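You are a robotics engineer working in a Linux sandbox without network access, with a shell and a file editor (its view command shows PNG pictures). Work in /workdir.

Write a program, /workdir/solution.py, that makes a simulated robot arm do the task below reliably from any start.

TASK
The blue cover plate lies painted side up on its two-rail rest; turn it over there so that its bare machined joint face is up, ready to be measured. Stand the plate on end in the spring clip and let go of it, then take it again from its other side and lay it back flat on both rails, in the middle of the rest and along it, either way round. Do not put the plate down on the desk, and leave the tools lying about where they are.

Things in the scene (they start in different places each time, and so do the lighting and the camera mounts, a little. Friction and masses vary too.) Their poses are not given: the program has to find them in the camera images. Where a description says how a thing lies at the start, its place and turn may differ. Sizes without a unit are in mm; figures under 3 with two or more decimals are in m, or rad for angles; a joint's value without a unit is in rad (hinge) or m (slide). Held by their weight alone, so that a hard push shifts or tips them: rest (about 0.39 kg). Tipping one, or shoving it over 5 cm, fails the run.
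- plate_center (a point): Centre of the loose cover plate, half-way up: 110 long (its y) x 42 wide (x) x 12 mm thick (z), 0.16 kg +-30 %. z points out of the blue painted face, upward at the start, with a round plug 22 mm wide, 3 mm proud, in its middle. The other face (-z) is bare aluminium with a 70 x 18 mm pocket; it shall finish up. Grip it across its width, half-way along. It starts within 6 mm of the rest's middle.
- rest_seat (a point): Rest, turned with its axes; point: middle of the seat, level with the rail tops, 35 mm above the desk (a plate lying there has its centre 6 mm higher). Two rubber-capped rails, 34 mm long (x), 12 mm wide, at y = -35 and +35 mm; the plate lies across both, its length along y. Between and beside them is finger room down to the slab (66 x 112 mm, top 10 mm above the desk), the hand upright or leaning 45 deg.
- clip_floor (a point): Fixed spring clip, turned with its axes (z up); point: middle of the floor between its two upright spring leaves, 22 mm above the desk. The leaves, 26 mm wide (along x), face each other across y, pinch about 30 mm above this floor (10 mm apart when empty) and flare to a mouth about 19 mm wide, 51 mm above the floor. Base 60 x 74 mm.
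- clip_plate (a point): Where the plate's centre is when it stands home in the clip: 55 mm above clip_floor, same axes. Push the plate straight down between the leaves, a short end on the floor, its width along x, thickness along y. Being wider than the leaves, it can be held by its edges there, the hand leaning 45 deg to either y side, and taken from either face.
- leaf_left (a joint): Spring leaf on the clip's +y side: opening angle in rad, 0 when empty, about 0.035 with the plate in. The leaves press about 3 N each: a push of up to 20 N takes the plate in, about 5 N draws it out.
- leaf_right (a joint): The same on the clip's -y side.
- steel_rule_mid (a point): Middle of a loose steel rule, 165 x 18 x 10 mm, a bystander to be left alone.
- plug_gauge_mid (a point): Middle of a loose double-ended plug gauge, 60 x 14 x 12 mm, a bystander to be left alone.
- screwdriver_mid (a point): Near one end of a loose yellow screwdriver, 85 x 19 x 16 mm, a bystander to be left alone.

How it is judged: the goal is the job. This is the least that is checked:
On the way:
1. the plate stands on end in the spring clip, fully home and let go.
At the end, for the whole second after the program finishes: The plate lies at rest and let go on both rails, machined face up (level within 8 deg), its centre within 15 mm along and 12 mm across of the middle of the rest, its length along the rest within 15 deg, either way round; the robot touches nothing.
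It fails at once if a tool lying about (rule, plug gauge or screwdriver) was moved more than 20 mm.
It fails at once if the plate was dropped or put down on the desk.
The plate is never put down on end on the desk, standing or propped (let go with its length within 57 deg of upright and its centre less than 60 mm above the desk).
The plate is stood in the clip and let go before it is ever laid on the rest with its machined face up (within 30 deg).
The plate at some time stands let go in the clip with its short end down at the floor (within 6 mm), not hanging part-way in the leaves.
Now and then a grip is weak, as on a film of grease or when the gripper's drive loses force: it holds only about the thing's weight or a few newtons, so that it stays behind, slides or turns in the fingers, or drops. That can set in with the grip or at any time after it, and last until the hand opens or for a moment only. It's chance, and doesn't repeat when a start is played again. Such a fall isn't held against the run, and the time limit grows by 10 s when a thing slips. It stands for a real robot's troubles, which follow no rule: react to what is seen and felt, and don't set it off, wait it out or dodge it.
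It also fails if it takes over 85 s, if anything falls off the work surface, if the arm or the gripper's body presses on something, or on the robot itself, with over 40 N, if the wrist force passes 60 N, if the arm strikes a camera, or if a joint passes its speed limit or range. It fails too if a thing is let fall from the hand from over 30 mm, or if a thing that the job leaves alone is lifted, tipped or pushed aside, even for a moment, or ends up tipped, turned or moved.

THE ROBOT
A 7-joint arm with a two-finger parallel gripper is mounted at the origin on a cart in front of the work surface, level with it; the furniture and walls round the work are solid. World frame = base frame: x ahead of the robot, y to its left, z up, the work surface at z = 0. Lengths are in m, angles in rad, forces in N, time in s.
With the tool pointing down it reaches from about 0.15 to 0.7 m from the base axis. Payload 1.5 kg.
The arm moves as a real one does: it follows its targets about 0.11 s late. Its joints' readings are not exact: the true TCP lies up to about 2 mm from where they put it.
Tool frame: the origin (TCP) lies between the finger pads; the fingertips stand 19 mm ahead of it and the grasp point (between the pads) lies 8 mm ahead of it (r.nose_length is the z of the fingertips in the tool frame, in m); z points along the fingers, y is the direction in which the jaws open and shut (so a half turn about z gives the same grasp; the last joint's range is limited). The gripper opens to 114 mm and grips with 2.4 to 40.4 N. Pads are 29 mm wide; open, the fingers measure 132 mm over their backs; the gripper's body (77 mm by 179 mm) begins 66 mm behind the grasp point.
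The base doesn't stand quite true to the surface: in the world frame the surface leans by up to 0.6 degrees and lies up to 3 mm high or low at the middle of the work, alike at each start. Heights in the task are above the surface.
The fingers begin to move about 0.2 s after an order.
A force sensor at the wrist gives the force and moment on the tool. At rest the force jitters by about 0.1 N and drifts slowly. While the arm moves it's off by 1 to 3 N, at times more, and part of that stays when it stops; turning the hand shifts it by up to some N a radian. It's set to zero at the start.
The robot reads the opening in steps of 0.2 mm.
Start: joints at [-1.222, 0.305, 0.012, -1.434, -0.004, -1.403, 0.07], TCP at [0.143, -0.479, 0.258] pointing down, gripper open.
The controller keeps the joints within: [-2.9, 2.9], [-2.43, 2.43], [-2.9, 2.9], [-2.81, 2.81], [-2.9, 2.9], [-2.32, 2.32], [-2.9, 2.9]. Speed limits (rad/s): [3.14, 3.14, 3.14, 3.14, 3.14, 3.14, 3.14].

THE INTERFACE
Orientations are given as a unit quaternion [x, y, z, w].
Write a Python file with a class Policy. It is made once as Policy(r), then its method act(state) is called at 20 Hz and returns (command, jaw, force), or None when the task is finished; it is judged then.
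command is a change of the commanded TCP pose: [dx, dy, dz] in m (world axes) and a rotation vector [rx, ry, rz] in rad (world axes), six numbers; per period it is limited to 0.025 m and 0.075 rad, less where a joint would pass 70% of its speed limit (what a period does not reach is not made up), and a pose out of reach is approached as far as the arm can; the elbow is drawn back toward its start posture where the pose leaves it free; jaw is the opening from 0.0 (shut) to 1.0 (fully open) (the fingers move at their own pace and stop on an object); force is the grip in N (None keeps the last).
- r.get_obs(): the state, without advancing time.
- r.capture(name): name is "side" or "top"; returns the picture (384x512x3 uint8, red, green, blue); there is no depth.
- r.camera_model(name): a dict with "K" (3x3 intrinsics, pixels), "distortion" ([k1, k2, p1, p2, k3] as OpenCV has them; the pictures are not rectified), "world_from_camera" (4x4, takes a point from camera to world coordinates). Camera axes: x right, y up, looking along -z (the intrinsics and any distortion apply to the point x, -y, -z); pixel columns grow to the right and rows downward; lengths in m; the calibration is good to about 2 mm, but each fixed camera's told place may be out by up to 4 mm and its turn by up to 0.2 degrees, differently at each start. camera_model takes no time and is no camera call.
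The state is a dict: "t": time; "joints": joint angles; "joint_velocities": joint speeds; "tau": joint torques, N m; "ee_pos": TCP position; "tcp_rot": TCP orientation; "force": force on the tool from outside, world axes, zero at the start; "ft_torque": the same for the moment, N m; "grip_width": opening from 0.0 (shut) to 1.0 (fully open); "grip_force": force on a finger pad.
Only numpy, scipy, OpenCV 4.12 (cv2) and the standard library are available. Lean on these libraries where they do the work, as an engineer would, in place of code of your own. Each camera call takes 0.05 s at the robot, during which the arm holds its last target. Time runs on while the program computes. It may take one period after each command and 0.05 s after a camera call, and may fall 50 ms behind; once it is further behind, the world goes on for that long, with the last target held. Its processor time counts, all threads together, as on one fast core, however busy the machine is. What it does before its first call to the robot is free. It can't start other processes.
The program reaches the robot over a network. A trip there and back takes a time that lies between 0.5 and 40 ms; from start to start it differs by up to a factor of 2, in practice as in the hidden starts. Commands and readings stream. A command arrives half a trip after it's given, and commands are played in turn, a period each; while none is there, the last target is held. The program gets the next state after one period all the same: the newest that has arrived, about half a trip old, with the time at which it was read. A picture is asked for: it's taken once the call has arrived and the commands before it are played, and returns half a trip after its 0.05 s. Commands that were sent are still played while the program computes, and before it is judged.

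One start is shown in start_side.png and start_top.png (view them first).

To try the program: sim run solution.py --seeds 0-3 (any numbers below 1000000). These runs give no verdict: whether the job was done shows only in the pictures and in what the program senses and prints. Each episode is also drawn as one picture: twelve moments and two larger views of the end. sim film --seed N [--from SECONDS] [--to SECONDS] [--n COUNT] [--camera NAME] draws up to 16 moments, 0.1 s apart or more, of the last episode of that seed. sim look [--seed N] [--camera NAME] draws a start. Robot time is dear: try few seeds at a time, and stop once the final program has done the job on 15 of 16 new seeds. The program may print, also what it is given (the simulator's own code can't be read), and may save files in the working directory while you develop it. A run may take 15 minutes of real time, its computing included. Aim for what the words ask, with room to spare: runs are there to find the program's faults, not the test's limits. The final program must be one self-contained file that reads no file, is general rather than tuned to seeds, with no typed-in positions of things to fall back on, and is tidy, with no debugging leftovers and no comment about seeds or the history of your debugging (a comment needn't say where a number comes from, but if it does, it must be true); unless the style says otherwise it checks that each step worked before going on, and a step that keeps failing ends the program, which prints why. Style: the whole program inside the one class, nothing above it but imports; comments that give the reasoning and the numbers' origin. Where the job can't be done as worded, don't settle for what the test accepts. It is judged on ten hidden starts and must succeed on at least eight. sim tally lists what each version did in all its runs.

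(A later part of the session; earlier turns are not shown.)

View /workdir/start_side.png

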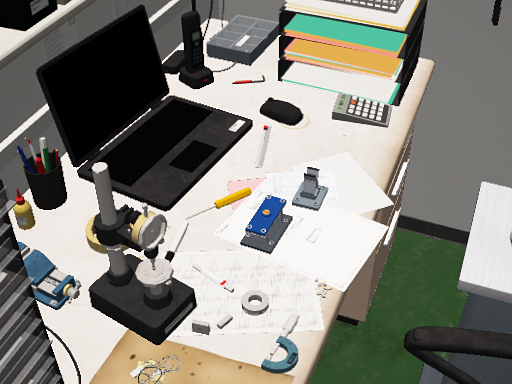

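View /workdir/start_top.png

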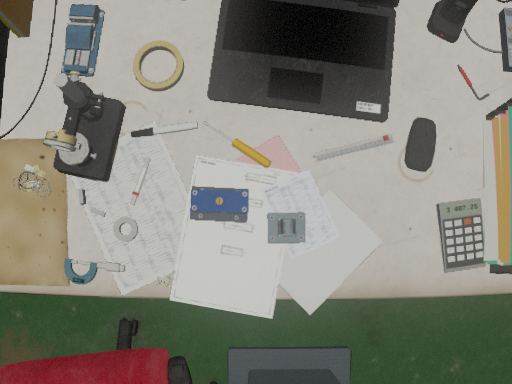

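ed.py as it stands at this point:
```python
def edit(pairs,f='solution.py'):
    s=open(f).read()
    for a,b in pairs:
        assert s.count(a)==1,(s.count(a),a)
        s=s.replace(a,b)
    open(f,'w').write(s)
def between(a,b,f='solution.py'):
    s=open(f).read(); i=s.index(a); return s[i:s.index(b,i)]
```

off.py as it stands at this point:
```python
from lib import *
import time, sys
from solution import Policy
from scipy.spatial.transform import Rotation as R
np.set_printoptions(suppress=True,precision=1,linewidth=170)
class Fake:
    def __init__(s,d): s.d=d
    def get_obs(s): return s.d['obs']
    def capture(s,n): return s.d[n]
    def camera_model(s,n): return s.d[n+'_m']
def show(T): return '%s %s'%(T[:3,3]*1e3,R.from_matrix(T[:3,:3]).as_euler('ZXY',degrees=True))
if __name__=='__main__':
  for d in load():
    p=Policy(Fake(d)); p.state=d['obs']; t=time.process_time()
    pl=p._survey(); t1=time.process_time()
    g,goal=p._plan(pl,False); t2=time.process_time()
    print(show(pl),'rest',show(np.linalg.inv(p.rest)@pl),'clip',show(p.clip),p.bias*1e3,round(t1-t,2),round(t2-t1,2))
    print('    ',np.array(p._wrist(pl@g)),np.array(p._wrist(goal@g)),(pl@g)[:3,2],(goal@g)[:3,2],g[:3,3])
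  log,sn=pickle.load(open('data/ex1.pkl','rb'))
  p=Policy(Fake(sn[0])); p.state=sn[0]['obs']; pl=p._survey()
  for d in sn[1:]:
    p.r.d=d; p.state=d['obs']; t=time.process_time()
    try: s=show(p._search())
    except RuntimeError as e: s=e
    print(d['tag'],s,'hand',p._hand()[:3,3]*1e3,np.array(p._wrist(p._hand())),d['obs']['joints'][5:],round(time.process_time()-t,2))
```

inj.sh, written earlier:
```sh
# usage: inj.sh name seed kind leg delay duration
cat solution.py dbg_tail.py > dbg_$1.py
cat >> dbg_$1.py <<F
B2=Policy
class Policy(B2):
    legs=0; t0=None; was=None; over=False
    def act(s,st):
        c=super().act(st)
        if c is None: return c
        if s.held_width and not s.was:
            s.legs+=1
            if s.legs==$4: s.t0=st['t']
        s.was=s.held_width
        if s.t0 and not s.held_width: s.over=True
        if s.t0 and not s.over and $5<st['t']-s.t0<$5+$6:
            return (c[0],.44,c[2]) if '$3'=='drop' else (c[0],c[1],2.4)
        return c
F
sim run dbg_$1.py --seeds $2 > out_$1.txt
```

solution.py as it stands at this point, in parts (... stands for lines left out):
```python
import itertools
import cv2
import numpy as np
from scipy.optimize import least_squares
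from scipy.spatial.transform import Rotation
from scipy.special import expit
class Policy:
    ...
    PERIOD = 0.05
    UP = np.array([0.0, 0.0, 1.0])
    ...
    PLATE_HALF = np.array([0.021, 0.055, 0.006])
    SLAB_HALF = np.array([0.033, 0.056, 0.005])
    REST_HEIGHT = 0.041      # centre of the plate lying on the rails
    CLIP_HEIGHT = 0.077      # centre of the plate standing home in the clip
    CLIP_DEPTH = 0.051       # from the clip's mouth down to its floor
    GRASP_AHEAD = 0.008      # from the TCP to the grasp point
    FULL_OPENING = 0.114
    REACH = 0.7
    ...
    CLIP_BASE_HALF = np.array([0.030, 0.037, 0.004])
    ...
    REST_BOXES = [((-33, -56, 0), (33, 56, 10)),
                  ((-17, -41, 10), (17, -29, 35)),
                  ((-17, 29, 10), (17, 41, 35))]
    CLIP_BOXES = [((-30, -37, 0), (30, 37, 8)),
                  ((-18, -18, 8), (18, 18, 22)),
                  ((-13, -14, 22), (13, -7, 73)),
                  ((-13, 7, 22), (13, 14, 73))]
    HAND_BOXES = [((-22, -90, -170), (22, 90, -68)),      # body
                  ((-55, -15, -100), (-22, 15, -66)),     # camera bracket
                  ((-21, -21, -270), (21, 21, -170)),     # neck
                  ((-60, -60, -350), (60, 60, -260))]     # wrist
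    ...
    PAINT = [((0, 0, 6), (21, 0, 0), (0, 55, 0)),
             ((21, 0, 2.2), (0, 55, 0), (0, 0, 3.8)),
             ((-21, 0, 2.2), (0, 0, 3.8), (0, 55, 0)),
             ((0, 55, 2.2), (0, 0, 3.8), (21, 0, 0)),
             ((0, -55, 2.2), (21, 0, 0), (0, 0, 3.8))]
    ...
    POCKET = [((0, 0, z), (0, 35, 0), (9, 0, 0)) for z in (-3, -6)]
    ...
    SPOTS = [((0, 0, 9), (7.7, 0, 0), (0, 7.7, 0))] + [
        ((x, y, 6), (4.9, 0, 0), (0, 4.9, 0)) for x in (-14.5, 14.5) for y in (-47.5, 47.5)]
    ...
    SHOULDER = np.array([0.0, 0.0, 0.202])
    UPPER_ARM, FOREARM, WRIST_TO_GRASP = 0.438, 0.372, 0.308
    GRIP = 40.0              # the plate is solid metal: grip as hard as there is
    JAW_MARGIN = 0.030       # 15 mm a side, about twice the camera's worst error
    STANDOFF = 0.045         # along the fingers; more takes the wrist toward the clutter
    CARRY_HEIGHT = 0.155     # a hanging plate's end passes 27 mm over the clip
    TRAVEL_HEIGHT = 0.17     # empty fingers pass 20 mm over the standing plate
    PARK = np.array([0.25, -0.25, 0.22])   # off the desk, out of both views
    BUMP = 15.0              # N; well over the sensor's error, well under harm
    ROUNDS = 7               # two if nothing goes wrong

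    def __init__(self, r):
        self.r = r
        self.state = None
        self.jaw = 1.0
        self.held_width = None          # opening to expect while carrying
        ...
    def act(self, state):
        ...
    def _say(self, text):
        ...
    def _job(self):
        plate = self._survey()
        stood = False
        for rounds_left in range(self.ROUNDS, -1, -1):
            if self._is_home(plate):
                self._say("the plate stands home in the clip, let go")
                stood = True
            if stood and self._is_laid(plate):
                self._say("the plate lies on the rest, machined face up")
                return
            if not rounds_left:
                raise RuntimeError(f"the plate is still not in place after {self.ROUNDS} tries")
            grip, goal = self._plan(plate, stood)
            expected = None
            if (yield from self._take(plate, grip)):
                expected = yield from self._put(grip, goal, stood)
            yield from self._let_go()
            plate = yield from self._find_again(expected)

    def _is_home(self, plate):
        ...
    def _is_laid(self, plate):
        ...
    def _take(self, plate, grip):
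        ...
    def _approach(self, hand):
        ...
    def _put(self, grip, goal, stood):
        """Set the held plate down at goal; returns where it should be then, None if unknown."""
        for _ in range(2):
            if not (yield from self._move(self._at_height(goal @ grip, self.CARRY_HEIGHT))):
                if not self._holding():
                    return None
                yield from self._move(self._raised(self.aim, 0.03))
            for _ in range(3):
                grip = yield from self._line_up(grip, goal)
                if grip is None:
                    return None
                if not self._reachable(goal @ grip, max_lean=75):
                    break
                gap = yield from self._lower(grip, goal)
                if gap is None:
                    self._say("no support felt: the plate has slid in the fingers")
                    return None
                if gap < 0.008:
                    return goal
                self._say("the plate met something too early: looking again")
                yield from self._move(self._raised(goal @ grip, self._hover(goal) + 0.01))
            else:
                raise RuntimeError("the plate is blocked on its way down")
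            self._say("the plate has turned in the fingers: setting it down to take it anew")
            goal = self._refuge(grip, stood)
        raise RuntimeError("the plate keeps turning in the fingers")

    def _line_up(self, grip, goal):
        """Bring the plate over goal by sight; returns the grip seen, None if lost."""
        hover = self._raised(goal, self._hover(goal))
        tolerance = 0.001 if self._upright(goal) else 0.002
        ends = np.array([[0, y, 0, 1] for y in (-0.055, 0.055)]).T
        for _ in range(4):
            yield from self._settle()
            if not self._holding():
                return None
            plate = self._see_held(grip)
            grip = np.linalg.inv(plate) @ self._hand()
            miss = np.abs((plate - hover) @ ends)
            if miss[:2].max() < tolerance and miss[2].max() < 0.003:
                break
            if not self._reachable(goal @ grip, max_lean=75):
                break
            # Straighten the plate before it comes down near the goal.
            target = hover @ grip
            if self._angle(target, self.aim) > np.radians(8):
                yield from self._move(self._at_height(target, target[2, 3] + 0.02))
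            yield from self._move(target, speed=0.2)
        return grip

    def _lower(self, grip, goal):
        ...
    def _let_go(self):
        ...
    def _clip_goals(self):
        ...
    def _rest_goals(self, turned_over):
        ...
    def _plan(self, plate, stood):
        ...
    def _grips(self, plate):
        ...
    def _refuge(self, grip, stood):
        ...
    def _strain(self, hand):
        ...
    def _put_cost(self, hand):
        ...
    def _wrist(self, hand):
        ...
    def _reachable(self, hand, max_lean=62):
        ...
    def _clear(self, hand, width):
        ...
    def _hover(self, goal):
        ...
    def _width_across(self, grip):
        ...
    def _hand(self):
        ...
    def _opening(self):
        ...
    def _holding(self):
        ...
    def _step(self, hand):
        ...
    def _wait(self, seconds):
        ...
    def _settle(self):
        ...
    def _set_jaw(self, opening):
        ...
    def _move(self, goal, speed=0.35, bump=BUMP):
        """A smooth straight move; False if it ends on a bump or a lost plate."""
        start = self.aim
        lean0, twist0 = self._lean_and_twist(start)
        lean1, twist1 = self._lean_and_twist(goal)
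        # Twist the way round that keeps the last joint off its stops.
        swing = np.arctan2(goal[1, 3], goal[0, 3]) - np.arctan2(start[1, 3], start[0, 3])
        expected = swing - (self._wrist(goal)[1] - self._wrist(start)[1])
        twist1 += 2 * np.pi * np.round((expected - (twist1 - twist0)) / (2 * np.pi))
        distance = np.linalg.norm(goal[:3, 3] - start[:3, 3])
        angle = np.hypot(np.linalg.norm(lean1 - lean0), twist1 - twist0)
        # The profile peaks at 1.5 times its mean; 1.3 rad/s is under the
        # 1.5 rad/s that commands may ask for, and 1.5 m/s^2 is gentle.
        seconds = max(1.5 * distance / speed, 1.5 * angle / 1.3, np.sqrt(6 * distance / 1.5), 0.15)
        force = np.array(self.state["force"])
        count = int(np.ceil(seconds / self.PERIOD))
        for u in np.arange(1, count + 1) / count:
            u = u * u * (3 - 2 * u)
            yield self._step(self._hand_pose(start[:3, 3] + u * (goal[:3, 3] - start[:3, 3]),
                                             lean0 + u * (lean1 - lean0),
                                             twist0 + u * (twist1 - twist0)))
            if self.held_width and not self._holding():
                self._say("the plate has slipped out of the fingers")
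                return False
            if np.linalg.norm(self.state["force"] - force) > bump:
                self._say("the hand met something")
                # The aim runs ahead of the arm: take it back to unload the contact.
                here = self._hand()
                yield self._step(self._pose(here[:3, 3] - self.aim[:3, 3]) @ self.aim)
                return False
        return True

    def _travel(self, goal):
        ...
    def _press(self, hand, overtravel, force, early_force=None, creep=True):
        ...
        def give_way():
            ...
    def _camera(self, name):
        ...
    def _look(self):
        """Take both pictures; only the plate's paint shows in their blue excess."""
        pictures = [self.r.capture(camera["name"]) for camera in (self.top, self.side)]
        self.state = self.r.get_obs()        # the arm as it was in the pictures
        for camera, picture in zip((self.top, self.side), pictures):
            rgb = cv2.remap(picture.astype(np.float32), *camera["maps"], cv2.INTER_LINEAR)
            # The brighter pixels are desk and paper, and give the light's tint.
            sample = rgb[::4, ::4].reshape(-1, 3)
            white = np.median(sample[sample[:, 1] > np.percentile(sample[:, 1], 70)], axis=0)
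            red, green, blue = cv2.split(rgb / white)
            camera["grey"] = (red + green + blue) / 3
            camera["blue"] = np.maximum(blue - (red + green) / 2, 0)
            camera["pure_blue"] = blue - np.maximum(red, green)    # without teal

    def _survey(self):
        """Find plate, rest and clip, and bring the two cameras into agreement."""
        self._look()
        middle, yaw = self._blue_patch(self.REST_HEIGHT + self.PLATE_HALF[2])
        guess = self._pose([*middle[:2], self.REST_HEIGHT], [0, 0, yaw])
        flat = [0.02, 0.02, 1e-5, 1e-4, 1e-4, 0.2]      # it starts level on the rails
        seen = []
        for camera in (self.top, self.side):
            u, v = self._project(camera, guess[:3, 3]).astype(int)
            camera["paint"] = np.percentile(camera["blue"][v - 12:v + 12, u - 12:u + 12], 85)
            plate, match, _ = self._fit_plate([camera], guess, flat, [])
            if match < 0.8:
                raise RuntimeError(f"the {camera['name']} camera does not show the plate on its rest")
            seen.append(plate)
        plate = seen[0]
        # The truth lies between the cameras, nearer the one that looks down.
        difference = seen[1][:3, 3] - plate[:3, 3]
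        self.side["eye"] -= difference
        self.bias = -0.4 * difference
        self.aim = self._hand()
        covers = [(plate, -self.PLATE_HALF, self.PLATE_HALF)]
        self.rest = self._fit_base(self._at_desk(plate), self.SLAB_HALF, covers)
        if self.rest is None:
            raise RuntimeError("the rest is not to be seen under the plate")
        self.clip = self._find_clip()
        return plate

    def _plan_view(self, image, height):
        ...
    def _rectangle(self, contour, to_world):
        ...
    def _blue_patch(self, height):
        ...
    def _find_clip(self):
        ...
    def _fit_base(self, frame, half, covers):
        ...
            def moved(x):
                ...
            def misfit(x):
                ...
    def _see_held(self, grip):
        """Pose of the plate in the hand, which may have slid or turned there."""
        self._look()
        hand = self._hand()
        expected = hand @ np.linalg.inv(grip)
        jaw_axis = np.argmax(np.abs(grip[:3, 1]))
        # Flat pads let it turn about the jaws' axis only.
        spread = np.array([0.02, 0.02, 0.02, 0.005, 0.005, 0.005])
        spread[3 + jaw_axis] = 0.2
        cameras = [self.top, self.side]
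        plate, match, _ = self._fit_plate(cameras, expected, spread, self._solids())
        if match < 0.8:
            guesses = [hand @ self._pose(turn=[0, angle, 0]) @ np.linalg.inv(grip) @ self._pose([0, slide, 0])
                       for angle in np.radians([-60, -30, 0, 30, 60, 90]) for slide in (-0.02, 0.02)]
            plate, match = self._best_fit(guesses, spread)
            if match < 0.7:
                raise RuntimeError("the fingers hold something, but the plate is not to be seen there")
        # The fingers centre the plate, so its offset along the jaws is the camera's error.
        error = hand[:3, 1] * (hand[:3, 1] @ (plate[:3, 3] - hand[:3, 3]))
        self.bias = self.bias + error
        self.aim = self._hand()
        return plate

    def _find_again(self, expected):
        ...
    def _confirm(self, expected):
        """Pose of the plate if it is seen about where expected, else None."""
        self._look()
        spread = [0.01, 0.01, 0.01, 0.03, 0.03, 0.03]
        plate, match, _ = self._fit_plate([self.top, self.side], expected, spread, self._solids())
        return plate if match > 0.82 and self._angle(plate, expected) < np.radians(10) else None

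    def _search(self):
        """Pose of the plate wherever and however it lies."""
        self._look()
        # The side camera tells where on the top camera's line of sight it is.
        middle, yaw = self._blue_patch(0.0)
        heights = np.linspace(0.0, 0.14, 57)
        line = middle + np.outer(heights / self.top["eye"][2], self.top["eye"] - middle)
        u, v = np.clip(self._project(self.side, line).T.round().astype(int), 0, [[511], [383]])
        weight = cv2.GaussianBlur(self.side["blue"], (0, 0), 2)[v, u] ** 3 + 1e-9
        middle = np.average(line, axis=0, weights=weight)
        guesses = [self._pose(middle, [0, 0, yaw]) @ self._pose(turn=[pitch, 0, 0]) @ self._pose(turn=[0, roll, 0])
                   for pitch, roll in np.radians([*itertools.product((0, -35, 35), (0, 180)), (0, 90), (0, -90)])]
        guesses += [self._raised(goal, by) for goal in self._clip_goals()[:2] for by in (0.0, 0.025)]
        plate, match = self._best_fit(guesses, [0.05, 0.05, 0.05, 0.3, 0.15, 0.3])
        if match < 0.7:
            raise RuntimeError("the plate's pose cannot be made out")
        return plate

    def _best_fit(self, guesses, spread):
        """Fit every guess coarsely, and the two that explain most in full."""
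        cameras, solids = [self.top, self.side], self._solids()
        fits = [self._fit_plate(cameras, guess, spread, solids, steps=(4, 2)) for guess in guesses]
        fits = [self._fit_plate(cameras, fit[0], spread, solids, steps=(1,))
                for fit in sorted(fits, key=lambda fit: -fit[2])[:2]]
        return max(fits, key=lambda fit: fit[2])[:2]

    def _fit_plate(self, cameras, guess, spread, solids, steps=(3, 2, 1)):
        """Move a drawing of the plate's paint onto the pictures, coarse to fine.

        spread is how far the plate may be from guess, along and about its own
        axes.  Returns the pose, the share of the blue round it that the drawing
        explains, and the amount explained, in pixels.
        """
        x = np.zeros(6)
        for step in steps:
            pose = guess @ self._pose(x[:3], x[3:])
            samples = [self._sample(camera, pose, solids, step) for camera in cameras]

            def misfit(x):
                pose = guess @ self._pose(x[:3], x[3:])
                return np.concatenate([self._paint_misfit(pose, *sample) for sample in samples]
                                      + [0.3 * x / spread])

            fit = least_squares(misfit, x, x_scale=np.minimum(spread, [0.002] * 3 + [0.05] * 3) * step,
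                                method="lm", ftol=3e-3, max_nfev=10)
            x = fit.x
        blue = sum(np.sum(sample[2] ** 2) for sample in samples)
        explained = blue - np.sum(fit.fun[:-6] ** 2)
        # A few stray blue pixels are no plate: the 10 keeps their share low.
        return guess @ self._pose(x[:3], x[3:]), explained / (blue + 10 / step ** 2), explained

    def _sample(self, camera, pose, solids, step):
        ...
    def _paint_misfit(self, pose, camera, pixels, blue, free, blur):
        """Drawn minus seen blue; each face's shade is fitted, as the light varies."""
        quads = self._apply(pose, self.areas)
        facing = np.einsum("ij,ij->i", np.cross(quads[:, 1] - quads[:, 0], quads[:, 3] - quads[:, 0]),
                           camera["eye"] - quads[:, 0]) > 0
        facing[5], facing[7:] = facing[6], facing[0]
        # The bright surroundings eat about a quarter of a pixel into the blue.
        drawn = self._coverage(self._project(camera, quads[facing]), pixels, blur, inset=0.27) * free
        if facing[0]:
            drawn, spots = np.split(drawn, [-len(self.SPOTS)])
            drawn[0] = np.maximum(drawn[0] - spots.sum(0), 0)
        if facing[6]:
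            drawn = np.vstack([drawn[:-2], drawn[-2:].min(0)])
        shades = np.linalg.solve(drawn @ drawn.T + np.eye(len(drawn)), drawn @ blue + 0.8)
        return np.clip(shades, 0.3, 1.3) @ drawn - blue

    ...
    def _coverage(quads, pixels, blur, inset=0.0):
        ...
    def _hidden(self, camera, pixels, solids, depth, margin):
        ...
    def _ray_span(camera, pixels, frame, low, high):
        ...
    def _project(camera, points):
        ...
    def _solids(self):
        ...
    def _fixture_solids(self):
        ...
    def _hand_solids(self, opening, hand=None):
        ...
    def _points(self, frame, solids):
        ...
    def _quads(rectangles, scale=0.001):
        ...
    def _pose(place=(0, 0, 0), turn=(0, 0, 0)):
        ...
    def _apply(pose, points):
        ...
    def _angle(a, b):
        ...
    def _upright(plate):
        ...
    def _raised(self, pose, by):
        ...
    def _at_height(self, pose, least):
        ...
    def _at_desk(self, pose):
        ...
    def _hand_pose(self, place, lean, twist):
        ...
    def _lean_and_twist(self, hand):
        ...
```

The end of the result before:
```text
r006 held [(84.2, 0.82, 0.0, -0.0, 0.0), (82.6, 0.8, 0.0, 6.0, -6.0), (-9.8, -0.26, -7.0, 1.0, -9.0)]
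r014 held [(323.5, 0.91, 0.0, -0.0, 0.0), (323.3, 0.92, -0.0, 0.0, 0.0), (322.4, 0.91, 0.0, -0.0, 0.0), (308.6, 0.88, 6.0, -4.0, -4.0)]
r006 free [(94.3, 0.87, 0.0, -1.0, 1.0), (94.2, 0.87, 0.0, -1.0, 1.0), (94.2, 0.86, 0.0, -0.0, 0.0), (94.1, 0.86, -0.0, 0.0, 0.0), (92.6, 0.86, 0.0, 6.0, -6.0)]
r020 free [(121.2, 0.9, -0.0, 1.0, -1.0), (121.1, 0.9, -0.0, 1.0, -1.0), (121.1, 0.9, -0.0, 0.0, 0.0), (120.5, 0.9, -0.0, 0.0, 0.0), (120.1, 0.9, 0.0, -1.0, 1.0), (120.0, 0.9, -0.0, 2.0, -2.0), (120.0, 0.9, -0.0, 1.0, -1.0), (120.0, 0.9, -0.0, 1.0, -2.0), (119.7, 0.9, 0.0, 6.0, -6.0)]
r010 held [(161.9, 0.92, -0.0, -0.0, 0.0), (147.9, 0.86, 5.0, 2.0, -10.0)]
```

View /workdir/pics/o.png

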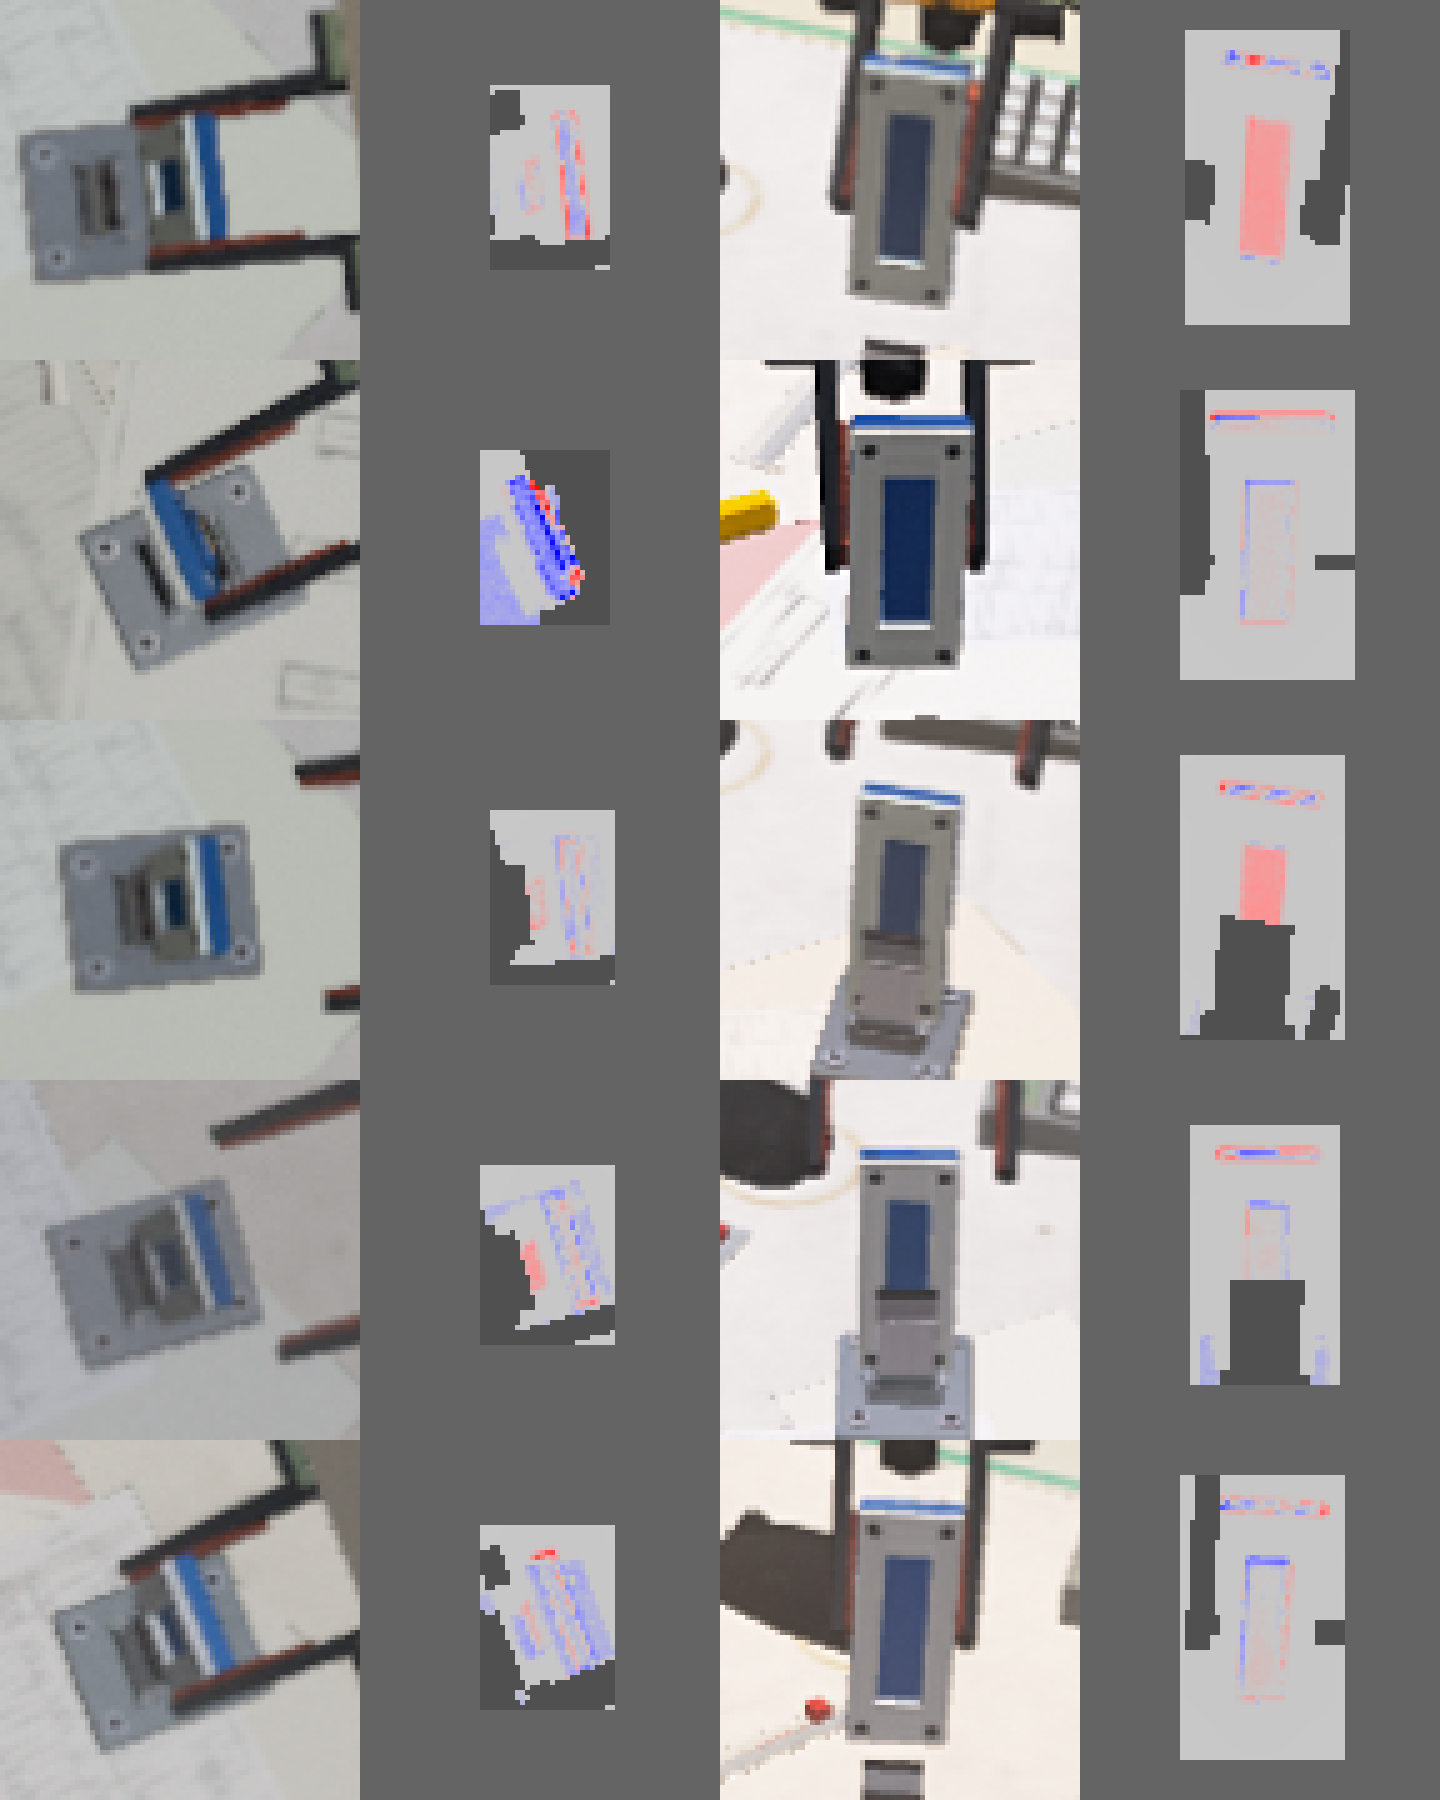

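```bash
cd /workdir; export OMP_NUM_THREADS=1 OPENBLAS_NUM_THREADS=1; python3 - <<'E'
from ed import *
edit([
("np.eye(len(drawn)), drawn @ blue + 0.8)","0.3 * np.eye(len(drawn)), drawn @ blue + 0.2)"),
("np.clip(shades, 0.3, 1.3)","np.clip(shades, 0.1, 1.6)"),
])
E
python3 -W ignore st.py; cp solution.py keep.py; python3 - <<'E'
from ed import *
edit([('np.maximum(blue - (red + green) / 2, 0)\n','np.maximum(blue - (red + green) / 2, 0) / np.sqrt(camera["grey"] + 0.1)\n')])
E
python3 -W ignore st.py
```

```text
198 31 max t 0.9
held runs/r002.pkl True 19 4 7.7 3.0 0.8 0.1
held runs/r004.pkl True 36 -20 6.1 11.0 0.83 0.1
held runs/r005.pkl True -11 -27 7.3 3.5 0.83 0.8
held runs/r006.pkl True 21 -10 6.5 11.7 0.84 0.1
held runs/r006.pkl True -45 -27 6.5 11.7 0.84 0.8
held runs/r007.pkl False -41 7 6.0 8.0 0.96 0.2
held runs/r008.pkl True -7 -8 7.3 3.2 0.88 0.7
held runs/r008.pkl False -42 -8 4.0 6.7 0.96 0.2
held runs/r009.pkl True 11 -13 7.5 3.5 0.84 0.1
held runs/r009.pkl True 8 13 7.5 3.5 0.84 0.1
held runs/r010.pkl True 14 -18 6.0 10.6 0.89 0.1
held runs/r010.pkl True 23 21 6.0 10.6 0.89 0.1
held runs/r011.pkl True -14 -21 15.8 2.8 0.86 0.1
held runs/r011.pkl True -52 -22 15.9 2.8 0.86 0.1
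held runs/r011.pkl True 15 -8 4.7 8.0 0.88 0.1
free runs/r011.pkl True 0 0 3.3 3.4 0.93 0
held runs/r012.pkl True -10 -9 7.6 3.2 0.83 0.7
held runs/r012.pkl True 20 -23 7.5 3.2 0.84 0.1
held runs/r012.pkl True 43 -30 7.5 3.1 0.83 0.9
held runs/r013.pkl True 11 21 7.6 3.4 0.81 0.2
held runs/r013.pkl True 14 -30 7.6 3.4 0.81 0.1
held runs/r014.pkl True 10 -8 7.2 3.9 0.91 0.1
held runs/r014.pkl True 11 8 7.2 3.9 0.91 0.1
held runs/r014.pkl True 31 13 7.2 3.9 0.91 0.1
held runs/r015.pkl True 26 -9 5.5 8.6 0.9 0.1
free runs/r015.pkl True 0 0 2.7 2.7 0.91 0
held runs/r016.pkl True 36 -19 7.4 3.5 0.85 0.1
free runs/r016.pkl True 0 0 28.0 0.4 0.91 0
held runs/r017.pkl True 10 -20 7.4 3.4 0.85 0.1
held runs/r018.pkl True 17 5 2.8 4.6 0.86 0.1
held runs/r019.pkl True 34 2 7.4 3.7 0.85 0.1
198 35 max t 0.9
held runs/r002.pkl True -37 -27 7.1 3.6 0.86 0.8
held runs/r002.pkl True 19 4 7.1 3.6 0.86 0.1
free runs/r003.pkl True 0 0 2.7 2.9 0.86 0
held runs/r004.pkl True 36 -20 5.8 10.7 0.82 0.1
held runs/r005.pkl True -11 -27 7.2 3.5 0.84 0.7
free runs/r005.pkl True 0 0 2.6 3.1 0.86 0
held runs/r006.pkl True 21 -10 6.2 11.2 0.81 0.1
held runs/r006.pkl True -45 -27 6.2 11.2 0.81 0.7
free runs/r006.pkl False 0 0 0.5 5.8 0.97 0
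held runs/r007.pkl True 4 24 7.1 3.6 0.84 0.1
held runs/r007.pkl False -41 7 5.9 7.9 0.96 0.2
held runs/r008.pkl True -7 -8 7.1 3.4 0.88 0.7
held runs/r009.pkl True 11 -13 7.3 3.3 0.85 0.1
held runs/r009.pkl True 8 13 7.3 3.3 0.85 0.1
held runs/r010.pkl True 14 -18 5.7 10.3 0.88 0.1
held runs/r010.pkl True 23 21 5.7 10.3 0.88 0.1
held runs/r011.pkl True -14 -21 15.5 2.5 0.89 0.1
held runs/r011.pkl True -52 -22 15.6 2.6 0.89 0.1
free runs/r011.pkl True 0 0 3.5 3.4 0.93 0
held runs/r012.pkl True -10 -9 7.3 3.2 0.85 0.7
held runs/r012.pkl True 20 -23 7.3 3.2 0.85 0.1
held runs/r012.pkl True 43 -30 7.3 3.2 0.85 0.9
held runs/r013.pkl True 11 21 7.6 3.2 0.83 0.1
held runs/r013.pkl True 14 -30 7.6 3.2 0.83 0.1
held runs/r014.pkl True 10 -8 6.9 3.9 0.91 0.1
held runs/r014.pkl True 11 8 6.9 3.9 0.91 0.1
held runs/r014.pkl True 31 13 6.9 3.9 0.91 0.1
held runs/r015.pkl True 26 -9 5.3 7.6 0.9 0.1
free runs/r015.pkl True 0 0 2.7 2.9 0.92 0
free runs/r015.pkl True 0 0 2.9 3.1 0.91 0
held runs/r016.pkl True 36 -19 7.7 3.7 0.87 0.2
free runs/r016.pkl True 0 0 28.0 0.2 0.92 0
held runs/r017.pkl True 10 -20 7.1 3.6 0.87 0.1
held runs/r018.pkl True 17 5 5.1 6.3 0.89 0.2
held runs/r019.pkl True 34 2 7.2 3.5 0.88 0.2
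```

```bash
cd /workdir; export OMP_NUM_THREADS=1 OPENBLAS_NUM_THREADS=1; cp keep.py solution.py; python3 - <<'E'
from ed import *
edit([
(between("        cameras = [self.top, self.side]\n        plate, match, _","        if match < 0.8:\n            guesses"),'''        plate, match = self._best_fit([expected], spread)
'''),
('''        if match < 0.8:
            guesses = [hand''','''        if match < 0.85 or np.linalg.norm(plate[:3, 3] - expected[:3, 3]) > 0.012:
            guesses = [hand'''),
("plate, match = self._best_fit(guesses, spread)","plate, match = self._best_fit([plate] + guesses, spread)"),
(between("    def _best_fit","    def _fit_plate"),'''    def _best_fit(self, guesses, spread):
        """Fit every guess coarsely and the two best in full; returns pose and match."""
        cameras, solids = [self.top, self.side], self._solids()

        def ranked(starts, steps):
            fits = [self._fit_plate(cameras, start, spread, solids, steps) for start in starts]
            return sorted(fits, key=lambda fit: -fit[2])

        best = ranked([fit[0] for fit in ranked(guesses, (3, 2))[:2]], (1,))[0]
        # Seen end on, one narrow strip of paint can pass for its neighbour, some
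        # 7 mm or 6 deg away: start again from either side until none is better.
        nudges = [self._pose([0, sign * along, sign * across], [sign * tilt, 0, 0]) for sign in (-1, 1)
                  for along, across, tilt in ((0.007, 0, 0), (0, 0.005, 0.1), (0, -0.005, 0.1))]
        for _ in range(3):
            rival = ranked([best[0] @ nudge for nudge in nudges], (1, 1))[0]
            if rival[2] < 1.01 * best[2]:
                break
            best = rival
        return best[:2]

'''),
('''        plate, match, _ = self._fit_plate([self.top, self.side], expected, spread, self._solids())
        return plate if''','''        plate, match, _ = self._fit_plate([self.top, self.side], expected, spread, self._solids(), (2, 1, 1))
        return plate if'''),
])
E
python3 -W ignore st.py
```

```text
198 1 max t 3.7
free runs/r016.pkl True 0 0 28.0 0.4 0.91 0
```

```bash
cd /workdir; python3 - <<'E'
from ed import *
edit([
('''            if not (yield from self._move(self._at_height(goal @ grip, self.CARRY_HEIGHT))):
                if not self._holding():
                    return None
                yield from self._move(self._raised(self.aim, 0.03))
''','''            if not (yield from self._carry(goal @ grip)):
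                return None
'''),
('''    def _line_up(''','''    def _carry(self, hand):
        """Take the held plate to above the given hand pose; False if it is lost."""
        # A plate that has slid hangs lower: after a bump, try once more, higher.
        for height in (self.CARRY_HEIGHT, self.CARRY_HEIGHT + 0.04):
            if ((yield from self._move(self._at_height(self.aim, height)))
                    and (yield from self._move(self._at_height(hand, height)))):
                return True
            if not self._holding():
                return False
        raise RuntimeError("the plate's way is blocked")

    def _line_up('''),
('''        # The profile peaks at''','''        if distance < 1e-4 and angle < 1e-3:
            return True
        # The profile peaks at'''),
])
E
sed -i "s/(c\[0\],.44,c\[2\])/(c[0],.44,c[2])/" inj.sh
sh inj.sh a 26 drop 1 1.6 0.05; sh inj.sh b 27 drop 2 1.5 0.05; sh inj.sh c 28 drop 2 0.02 0.5;  grep -hv "press False" out_[abc].txt
```

```text
seed 26: ran (35.38 s, 2.03 s of it while the program computed)
  peaks (forces smoothed over 0.04 s; joint_speed as a share of its limit): {'wrist_N': 11.15, 'joint_speed': 0.56}
  printed:
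    rest [456.5 170.3] clip [452.5  12.3] bias [-2.5  2.3  0. ]
     11.9 s:   held clip [-0.3  2.8 76.6] X[0. 0.] Y[-0.  -0.2 57.3] Zz -0.00 m0.93 grip[-0.   0.7  3.1] -45.0 bias[-4.1  2.3  0. ]
     13.5 s:   held clip [-0.  -0.5 61.9] X[-0.   0.4] Y[-0.4  0.2 57.3] Zz 0.00 m0.93 grip[-0.   0.2  3. ] -44.8 bias[-4.1  2.3  0. ]
     17.1 s:   press True off[ 0.  -0.4 -0.5] Fmax[ 1.8  4.2 11.7]
     19.1 s:   free clip [-0.5  0.1 -0.3] X[-0.5  0.1] Y[-0.1 -0.8 57.3] Zz -0.01 m0.90 rest[456.5 170.2]
     19.1 s: the plate stands home in the clip, let go
     28.1 s:   held rest [  0.6   6.1 113.1] X[0.7 0.2] Y[  0.7 -57.3  -0.9] Zz -1.00 m0.97 grip[-0.   3.8 -0.7] -44.1 bias[-3.5  2.4  0. ]
     29.8 s:   held rest [ 1.  -1.3 14.9] X[-0.1  0. ] Y[ -0.1 -57.3   0.2] Zz -1.00 m0.97 grip[-0.   3.  -1.1] -44.4 bias[-3.   2.6  0. ]
     32.0 s:   press True off[0.  0.5 1.2] Fmax[0.9 1.  7.2]
     34.0 s:   free rest [-0.3 -1.2  0.9] X[ 0.3 -0.3] Y[  0.3 -57.3  -0.8] Zz -1.00 m0.97 rest[456.4 170.1]
     34.0 s: the plate lies on the rest, machined face up
    saved 21 low grip [] q7max 2.29
seed 26 drawn, picture: /workdir/pics/film_37_26.png
1 run
seed 27: ran (37.89 s, 3.12 s of it while the program computed)
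  peaks (forces smoothed over 0.04 s; joint_speed as a share of its limit): {'wrist_N': 11.5, 'joint_speed': 0.46}
  printed:
    rest [460.1  -6.2] clip [552.3 118. ] bias [ 3.4 -1.   0. ]
     11.2 s:   held clip [-0.7  1.8 79.7] X[0.6 0.2] Y[-0.3  1.4 57.3] Zz 0.02 m0.88 grip[-0.  -1.4  2. ] -43.6 bias[ 2.3 -1.   0. ]
     13.2 s:   held clip [-0.2  0.9 60.4] X[0.2 0. ] Y[-0.  -1.4 57.3] Zz -0.02 m0.90 grip[-0.  -1.2  2.8] -44.9 bias[ 2.3 -1.   0. ]
     14.4 s:   held clip [ 0.2 -0.8 61.3] X[0.4 0.2] Y[-0.2  1.5 57.3] Zz 0.03 m0.88 grip[-0.  -1.4  1.6] -43.5 bias[ 2.6 -1.  -0. ]
     16.0 s:   held clip [ 0.2  0.4 60.9] X[0.1 0.1] Y[-0.1 -1.2 57.3] Zz -0.02 m0.90 grip[-0.1 -1.   2. ] -44.6 bias[ 2.7 -1.  -0. ]
     20.0 s:   press True off[ 0.1 -0.1 -1. ] Fmax[ 1.3  4.  12.6]
     22.0 s:   free clip [-1.3  0.3 -1. ] X[-0.1  0. ] Y[-0.  -1.7 57.3] Zz -0.03 m0.86 rest[460.4  -6.2]
     22.0 s: the plate stands home in the clip, let go
     30.9 s:   held rest [  0.2   0.9 115.6] X[ 0.2 -0. ] Y[  0.2 -57.3   0.6] Zz -1.00 m0.97 grip[-0.   1.6  1.4] -45.6 bias[ 2.4 -1.  -0. ]
     32.6 s:   held rest [ 0.5 -0.2 15.1] X[0.  0.1] Y[  0.  -57.3  -0.1] Zz -1.00 m0.97 grip[-0.   1.5  1.4] -45.5 bias[ 2.8 -1.  -0. ]
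     34.5 s:   press True off[0.  0.  0.6] Fmax[1.6 1.7 8.2]
     36.5 s:   free rest [-0.8  0.2  0.6] X[-0.   0.7] Y[ -0.  -57.3  -0.2] Zz -1.00 m0.97 rest[460.1  -6.3]
     36.5 s: the plate lies on the rest, machined face up
    saved 22 low grip [] q7max 2.36
seed 27 drawn, picture: /workdir/pics/film_38_27.png
1 run
seed 28: ran (48.36 s, 3.49 s of it while the program computed)
  peaks (forces smoothed over 0.04 s; joint_speed as a share of its limit): {'wrist_N': 11.62, 'joint_speed': 0.48}
  printed:
    rest [503.7 207.8] clip [504.7 -18.8] bias [1.8 0.3 0. ]
      7.4 s: the grip is weak: setting the plate back and gripping again
     13.1 s:   held clip [-0.2  4.7 78. ] X[0.2 0.1] Y[-0.1  0.9 57.3] Zz 0.02 m0.90 grip[-0.   0.3  5.3] -44.1 bias[ 0.8 -0.1 -0. ]
     14.5 s:   held clip [-0.7 -0.6 59.7] X[ 0.  -0.1] Y[ 0.1 -0.3 57.3] Zz -0.00 m0.91 grip[-0.   0.9  4.5] -44.3 bias[ 0.8 -0.1 -0. ]
     18.8 s:   press True off[ 0.  -0.6 -1.7] Fmax[ 1.5  2.8 12.8]
     21.1 s:   free clip [ 0.2  0.8 -0.1] X[ 0.2 -0. ] Y[ 0.   1.1 57.3] Zz 0.02 m0.90 rest[503.7 207.9]
     21.1 s: the plate stands home in the clip, let go
     27.4 s: the plate has slipped out of the fingers
     29.0 s: moving aside to look for the plate
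     31.7 s:   free clip [ 0.3 -0.4 -0.4] X[ 0.5 -0.7] Y[ 0.7  0.8 57.3] Zz 0.01 m0.90 rest[503.7 207.9]
     31.7 s: the plate stands home in the clip, let go
     40.9 s:   held rest [ -1.6   8.1 113.9] X[0.7 0.5] Y[  0.7 -57.3  -1.4] Zz -1.00 m0.97 grip[-0.1  6.  -0.2] -43.6 bias[-0.4 -0.  -0. ]
     42.6 s:   held rest [ 1.6 -1.6 15.4] X[-0.2  0.2] Y[ -0.2 -57.3  -0.1] Zz -1.00 m0.97 grip[-0.1  6.  -0.1] -43.6 bias[-0.1 -0.1 -0. ]
     44.8 s:   press True off[ 0.4 -0.5  1. ] Fmax[1.6 0.7 7.8]
     46.9 s:   free rest [-0.  -1.   1.2] X[0.4 1.5] Y[  0.4 -57.3  -0.5] Zz -1.00 m0.97 rest[503.7 207.9]
     46.9 s: the plate lies on the rest, machined face up
    saved 23 low grip [(26.7, 0), (27.0, 0), (27.3, 0)] q7max 2.31
seed 28 drawn, picture: /workdir/pics/film_39_28.png
1 run
```

```bash
cd /workdir; python3 - <<'E'
from ed import *
edit([
('''        for _ in range(4):
            yield from self._settle()''','''        for look in range(4):
            yield from self._settle()'''),
('''            grip = np.linalg.inv(plate) @ self._hand()
            miss = np.abs((plate - hover) @ ends)
''','''            change = np.linalg.inv(plate @ grip) @ self._hand()
            shift, turn = change[:3, 3], Rotation.from_matrix(change[:3, :3]).as_rotvec()
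            # A small change between two looks is pixel noise, not a slip: average.
            noise = look > 0 and np.linalg.norm(shift) < 0.003 and np.linalg.norm(turn) < np.radians(2.5)
            grip = grip @ (self._pose(shift / 2, turn / 2) if noise else change)
            miss = np.abs((self._hand() @ np.linalg.inv(grip) - hover) @ ends)
'''),
])
E
sh inj.sh a 27 drop 1 1.5 0.11; sh inj.sh b 29 drop 2 1.4 0.11;  grep -hv "press False" out_[ab].txt
```

```text
seed 27: stopped at 85.00 s: out of time (85.0 s, 8.12 s of it while the program computed)
  peaks (forces smoothed over 0.04 s; joint_speed as a share of its limit): {'wrist_N': 2.29, 'joint_speed': 0.41}
  printed:
    rest [460.1  -6.2] clip [552.3 118. ] bias [ 3.4 -1.   0. ]
      9.5 s: the plate has slipped out of the fingers
     11.2 s: moving aside to look for the plate
     14.4 s:   free clip [ 20.  -66.9 -42.6] X[52.   5.2] Y[45.4 34.8  2.8] Zz -0.99 m0.85 rest[458.3  -6.5]
     23.7 s: the fingers did not close on the plate
     26.4 s: moving aside to look for the plate
     29.7 s:   free clip [ 20.  -66.9 -42.6] X[52.   5.2] Y[45.4 34.8  2.8] Zz -0.99 m0.85 rest[458.3  -6.5]
     36.5 s: the fingers did not close on the plate
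     39.2 s: moving aside to look for the plate
     42.4 s:   free clip [ 20.  -66.9 -42.5] X[52.  5.] Y[45.4 34.8  2.8] Zz -1.00 m0.85 rest[458.3  -6.5]
     49.2 s: the fingers did not close on the plate
     51.9 s: moving aside to look for the plate
     55.1 s:   free clip [ 20.  -66.9 -42.6] X[52.   5.1] Y[45.4 34.8  2.8] Zz -0.99 m0.85 rest[458.3  -6.5]
     62.0 s: the fingers did not close on the plate
     64.7 s: moving aside to look for the plate
     67.9 s:   free clip [ 20.  -66.9 -42.6] X[52.   5.2] Y[45.5 34.8  2.7] Zz -0.99 m0.85 rest[458.3  -6.5]
     74.7 s: the fingers did not close on the plate
     77.4 s: moving aside to look for the plate
     80.6 s:   free clip [ 19.9 -66.9 -42.6] X[52.   5.3] Y[45.4 34.8  2.8] Zz -0.99 m0.85 rest[458.3  -6.5]
    saved 24 low grip [(9.2, 0), (9.5, 0)] q7max 1.84
seed 27 drawn, picture: /workdir/pics/film_40_27.png
1 run
seed 29: ran (51.92 s, 3.22 s of it while the program computed)
  peaks (forces smoothed over 0.04 s; joint_speed as a share of its limit): {'wrist_N': 10.08, 'joint_speed': 0.58}
  printed:
    rest [432.7 167.7] clip [494.3 -81.8] bias [-0.4 -3.   0. ]
     11.5 s:   held clip [-1.1  3.8 72.4] X[ 0.1 -0.4] Y[ 0.4  0.7 57.3] Zz 0.01 m0.90 grip[-0.   4.4  4.3] -44.1 bias[-1.9 -3.2  0. ]
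     12.8 s:   held clip [-0.   0.1 62.3] X[ 0.  -0.1] Y[ 0.1  0.2 57.3] Zz 0.00 m0.90 grip[-0.   4.3  4.5] -44.0 bias[-1.9 -3.2  0. ]
     16.5 s:   press True off[ 0.1 -0.5 -2.6] Fmax[ 1.3  3.6 11.8]
     18.6 s:   free clip [-0.2 -0.5 -2.6] X[-0.1 -0.7] Y[ 0.7  0.1 57.3] Zz 0.00 m0.89 rest[432.8 167.4]
     18.6 s: the plate stands home in the clip, let go
     25.8 s: the plate has slipped out of the fingers
     27.5 s: moving aside to look for the plate
     30.7 s:   free rest [   9.5 -127.7  -32.2] X[31.5  0.8] Y[29.9 48.9 -0.2] Zz -1.00 m0.96 rest[432.8 167.4]
     44.5 s:   held rest [  0.6   5.5 104.9] X[ 0.6 -0. ] Y[  0.6 -57.3  -0.8] Zz -1.00 m0.96 grip[-0.   4.9 -7.4] -44.0 bias[-1.9 -3.2  0. ]
     46.5 s:   held rest [ 0.1  0.1 15.4] X[0.1 0. ] Y[  0.1 -57.3   0. ] Zz -1.00 m0.97 grip[-0.   5.  -6.6] -44.1 bias[-1.5 -3.2  0. ]
     48.5 s:   press True off[ 0.2 -0.7  1. ] Fmax[1.1 1.7 8.7]
     50.5 s:   free rest [-0.4 -2.1  1. ] X[0.  0.6] Y[  0.  -57.3  -0.9] Zz -1.00 m0.97 rest[432.9 167.5]
     50.5 s: the plate lies on the rest, machined face up
    saved 25 low grip [(25.6, 2)] q7max 2.28
seed 29 drawn, picture: /workdir/pics/film_41_29.png
1 run
```

```bash
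cd /workdir; cat > st3.py <<'E'
from off import *
log,sn=pickle.load(open(sys.argv[1],'rb'))
p=Policy(Fake(sn[0])); p.state=sn[0]['obs']; p._survey()
d=[d for d in sn if d.get('tag')=='free'][0]; p.r.d=d; p.state=d['obs']; p.bias=d['bias']; pose=p._search(); print(show(pose),p.top['paint'],p.side['paint'])
rows=[]
for c in (p.top,p.side):
    u,v=p._project(c,pose[:3,3]).astype(int)
    s=p._sample(c,pose,p._solids(),1); res=p._paint_misfit(pose,*s)
    im=cv2.remap(d[c['name']],*c['maps'],cv2.INTER_LINEAR)[...,::-1]
    e=np.zeros((384,512,3),np.uint8)+100; e[s[1][:,1],s[1][:,0]]=np.clip(np.stack([200-res*300,200-abs(res)*300,200+res*300],1)*(0.4+.6*s[3][:,None]),0,255)
    rows.append(np.hstack([cv2.resize(a[v-55:v+55,u-55:u+55],None,fx=5,fy=5,interpolation=cv2.INTER_NEAREST) for a in(im,e)]))
cv2.imwrite('pics/o.png',np.vstack(rows))
E
python3 -W ignore st3.py runs/r024.pkl
```

View /workdir/pics/o.png

```text
[573.3  51.4  34.4] [ -51.6    2.8 -174.8] 0.47057426 0.53388137
```

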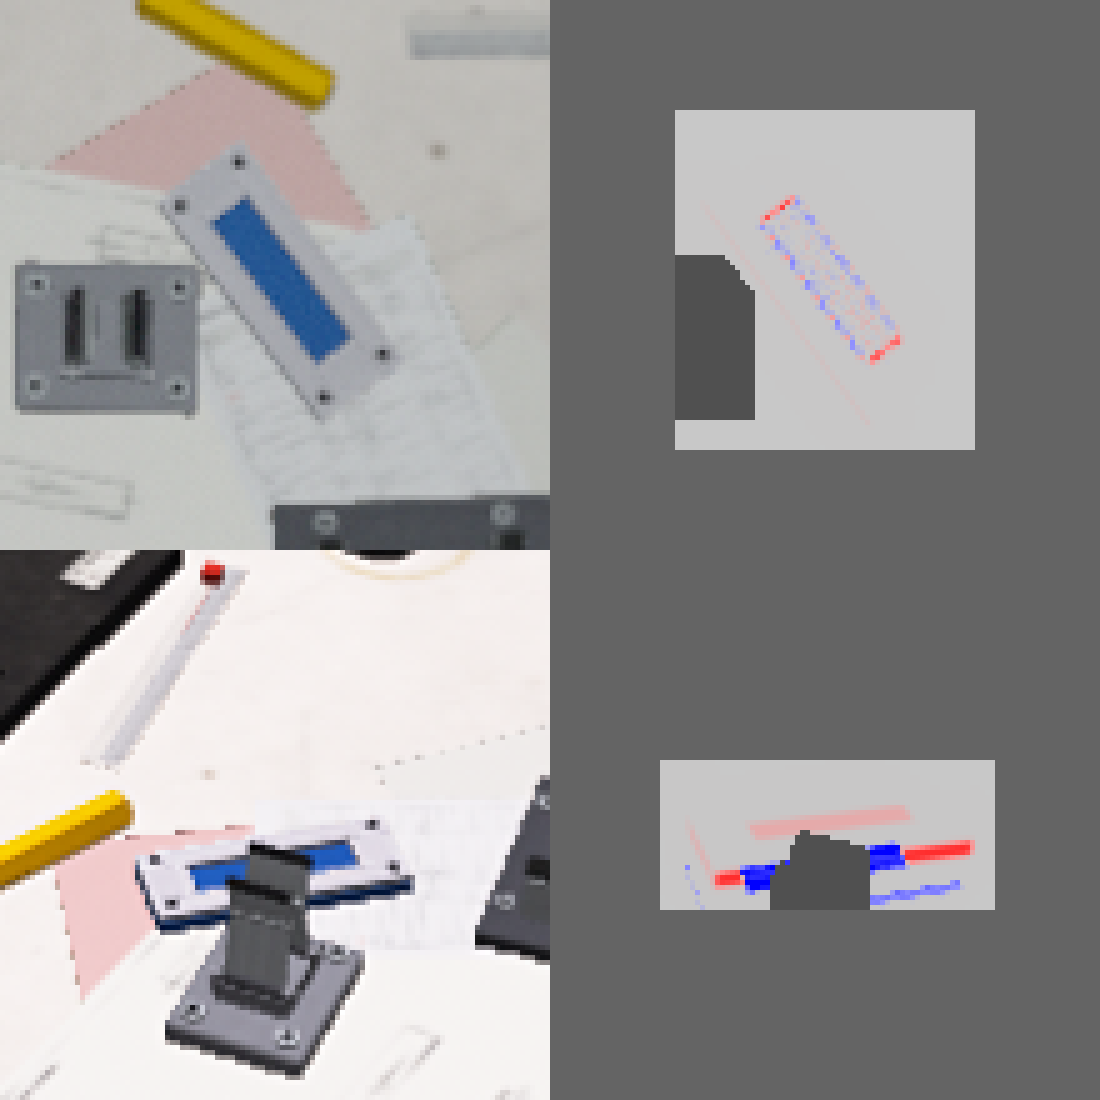

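```bash
cd /workdir; export OMP_NUM_THREADS=1 OPENBLAS_NUM_THREADS=1; python3 - <<'E'
from ed import *
edit([
(between("        # The side camera tells where","        guesses += [self._raised"),'''        # Ways of coming to rest, as (centre's height in mm, pitch, roll in deg):
        # flat on desk or rails, propped at one end or one side, on a long edge.
        ways = [(height, pitch, roll) for roll in (0, 180) for height, pitch in
                ((8, 0), (41, 0), (20, -15), (20, 15), (32, -30), (32, 30), (50, -55), (50, 55))]
        ways += [(22, 0, roll) for roll in (-135, -90, -45, 45, 90, 135)]
        middle, yaw = self._blue_patch(0.0)
        sight = (self.top["eye"] - middle) / self.top["eye"][2]
        guesses = [self._pose(middle + sight * height / 1000, [0, 0, yaw])
                   @ self._pose(turn=[np.radians(pitch), 0, 0]) @ self._pose(turn=[0, np.radians(roll), 0])
                   for height, pitch, roll in ways]
'''),
("the two best in full","the three best in full"),("(3, 2))[:2]]","(3, 2))[:3]]"),
("ROUNDS = 7   ","ROUNDS = 6   "),
("        stood = False\n","        stood, misses = False, 0\n"),
('''                expected = yield from self._put(grip, goal, stood)
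            yield from self._let_go()
''','''                misses = 0
                expected = yield from self._put(grip, goal, stood)
            else:
                misses += 1
            yield from self._let_go()
            if misses == 3:
                raise RuntimeError("the plate could not be taken, three times running")
'''),
])
E
python3 -W ignore st3.py runs/r024.pkl; cat > st4.py <<'E'
from off import *
from multiprocessing import Pool
D=load()
def job(k):
    rng=np.random.default_rng(k); d=D[k%12]
    p=Policy(Fake(d)); p.state=d['obs']; p._survey(); p._look=lambda:None
    pts=p._points(np.eye(4),[(None,-p.PLATE_HALF,p.PLATE_HALF)])
    kind=k%4
    while True:
        pitch=[0,rng.uniform(-35,35),rng.uniform(-60,60),0][kind]; roll=rng.choice([0,180])+[0,rng.uniform(-10,10),rng.uniform(-20,20),90][kind]
        c=p.rest[:3,3]+rng.uniform(0,1)*(p.clip-p.rest)[:3,3]+[*rng.normal(0,.04,2),0]
        T=p._pose(c,[0,0,rng.uniform(-1.2,1.2)])@p._pose(turn=[np.radians(pitch),0,0])@p._pose(turn=[0,np.radians(roll),0])
        T[2,3]-=p._apply(T,pts)[:,2].min()-rng.choice([0,.002,.01])*(kind in(1,2))
        W=p._apply(T,pts)
        if not any(np.all(((W-f[:3,3])@f[:3,:3]>lo)&((W-f[:3,3])@f[:3,:3]<hi),1).any() for f,lo,hi in p._fixture_solids()): break
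    for c in(p.top,p.side):
        u,v=p._project(c,T[:3,3]).astype(int); g=np.stack(np.meshgrid(np.arange(u-50,u+50),np.arange(v-50,v+50)),-1).reshape(-1,2)
        q=p._apply(T,p.areas); fa=np.einsum('ij,ij->i',np.cross(q[:,1]-q[:,0],q[:,3]-q[:,0]),c['eye']-q[:,0])>0
        cv=p._coverage(p._project(c,q),g,.5,.2); n=np.cross(q[:,1]-q[:,0],q[:,3]-q[:,0]); sh=.45+.55*np.clip(n[:,2]/np.linalg.norm(n,axis=1),0,1)
        cv[0]=np.maximum(cv[0]-cv[7:].sum(0),0); cv[6]=np.minimum(cv[5],cv[6]); cv[5]=0
        b=(sh*fa)[:7]@cv[:7]*~p._hidden(c,g,p._fixture_solids(),p._ray_span(c,g,T,-p.PLATE_HALF,p.PLATE_HALF)[0],0)
        im=rng.normal(0,.015,(384,512)).astype(np.float32); im[g[:,1],g[:,0]]+=b*c['paint']; c['blue']=np.maximum(im,0); c['pure_blue']=im*.75
    t=time.process_time()
    try: o=p._search(); e=(np.linalg.norm(o[:3,3]-T[:3,3])*1e3,np.degrees(np.arccos(min(1,o[:3,2]@T[:3,2]))))
    except RuntimeError as x: o=T; e=(99,99)
    t1=time.process_time(); pl=[]
    for st in(False,True):
        try: g,goal=p._plan(o,st); pl.append('clip' if p._upright(goal) else 'rest%+d'%round(goal[2,2]))
        except RuntimeError: pl.append('NONE')
    return k,kind,round(pitch),round(roll),round(e[0],1),round(e[1],1),round(t1-t,1),round((time.process_time()-t1)/2,1),*pl
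if __name__=='__main__':
    O=Pool(4).map(job,range(96))
    print('t',np.max([o[6:8] for o in O],0))
    for o in O:
        if o[4]>3 or o[5]>6 or 'NONE' in o or o[8]!='clip': print(*o)
E
python3 -W ignore st4.py
```

```text
[576.1  49.7   8.8] [ -52.2   -0.5 -179.7] 0.47057426 0.53388137
t [3.6 0.1]
8 0 0 180 0.1 1.1 1.9 0.1 NONE NONE
28 0 0 180 0.1 1.0 2.1 0.1 NONE NONE
39 3 0 270 0.1 0.4 2.9 0.1 NONE NONE
66 2 23 179 0.0 0.1 2.0 0.1 NONE NONE
78 2 -22 179 0.1 1.3 2.5 0.1 NONE NONE
80 0 0 0 0.1 0.2 2.7 0.1 NONE NONE
```

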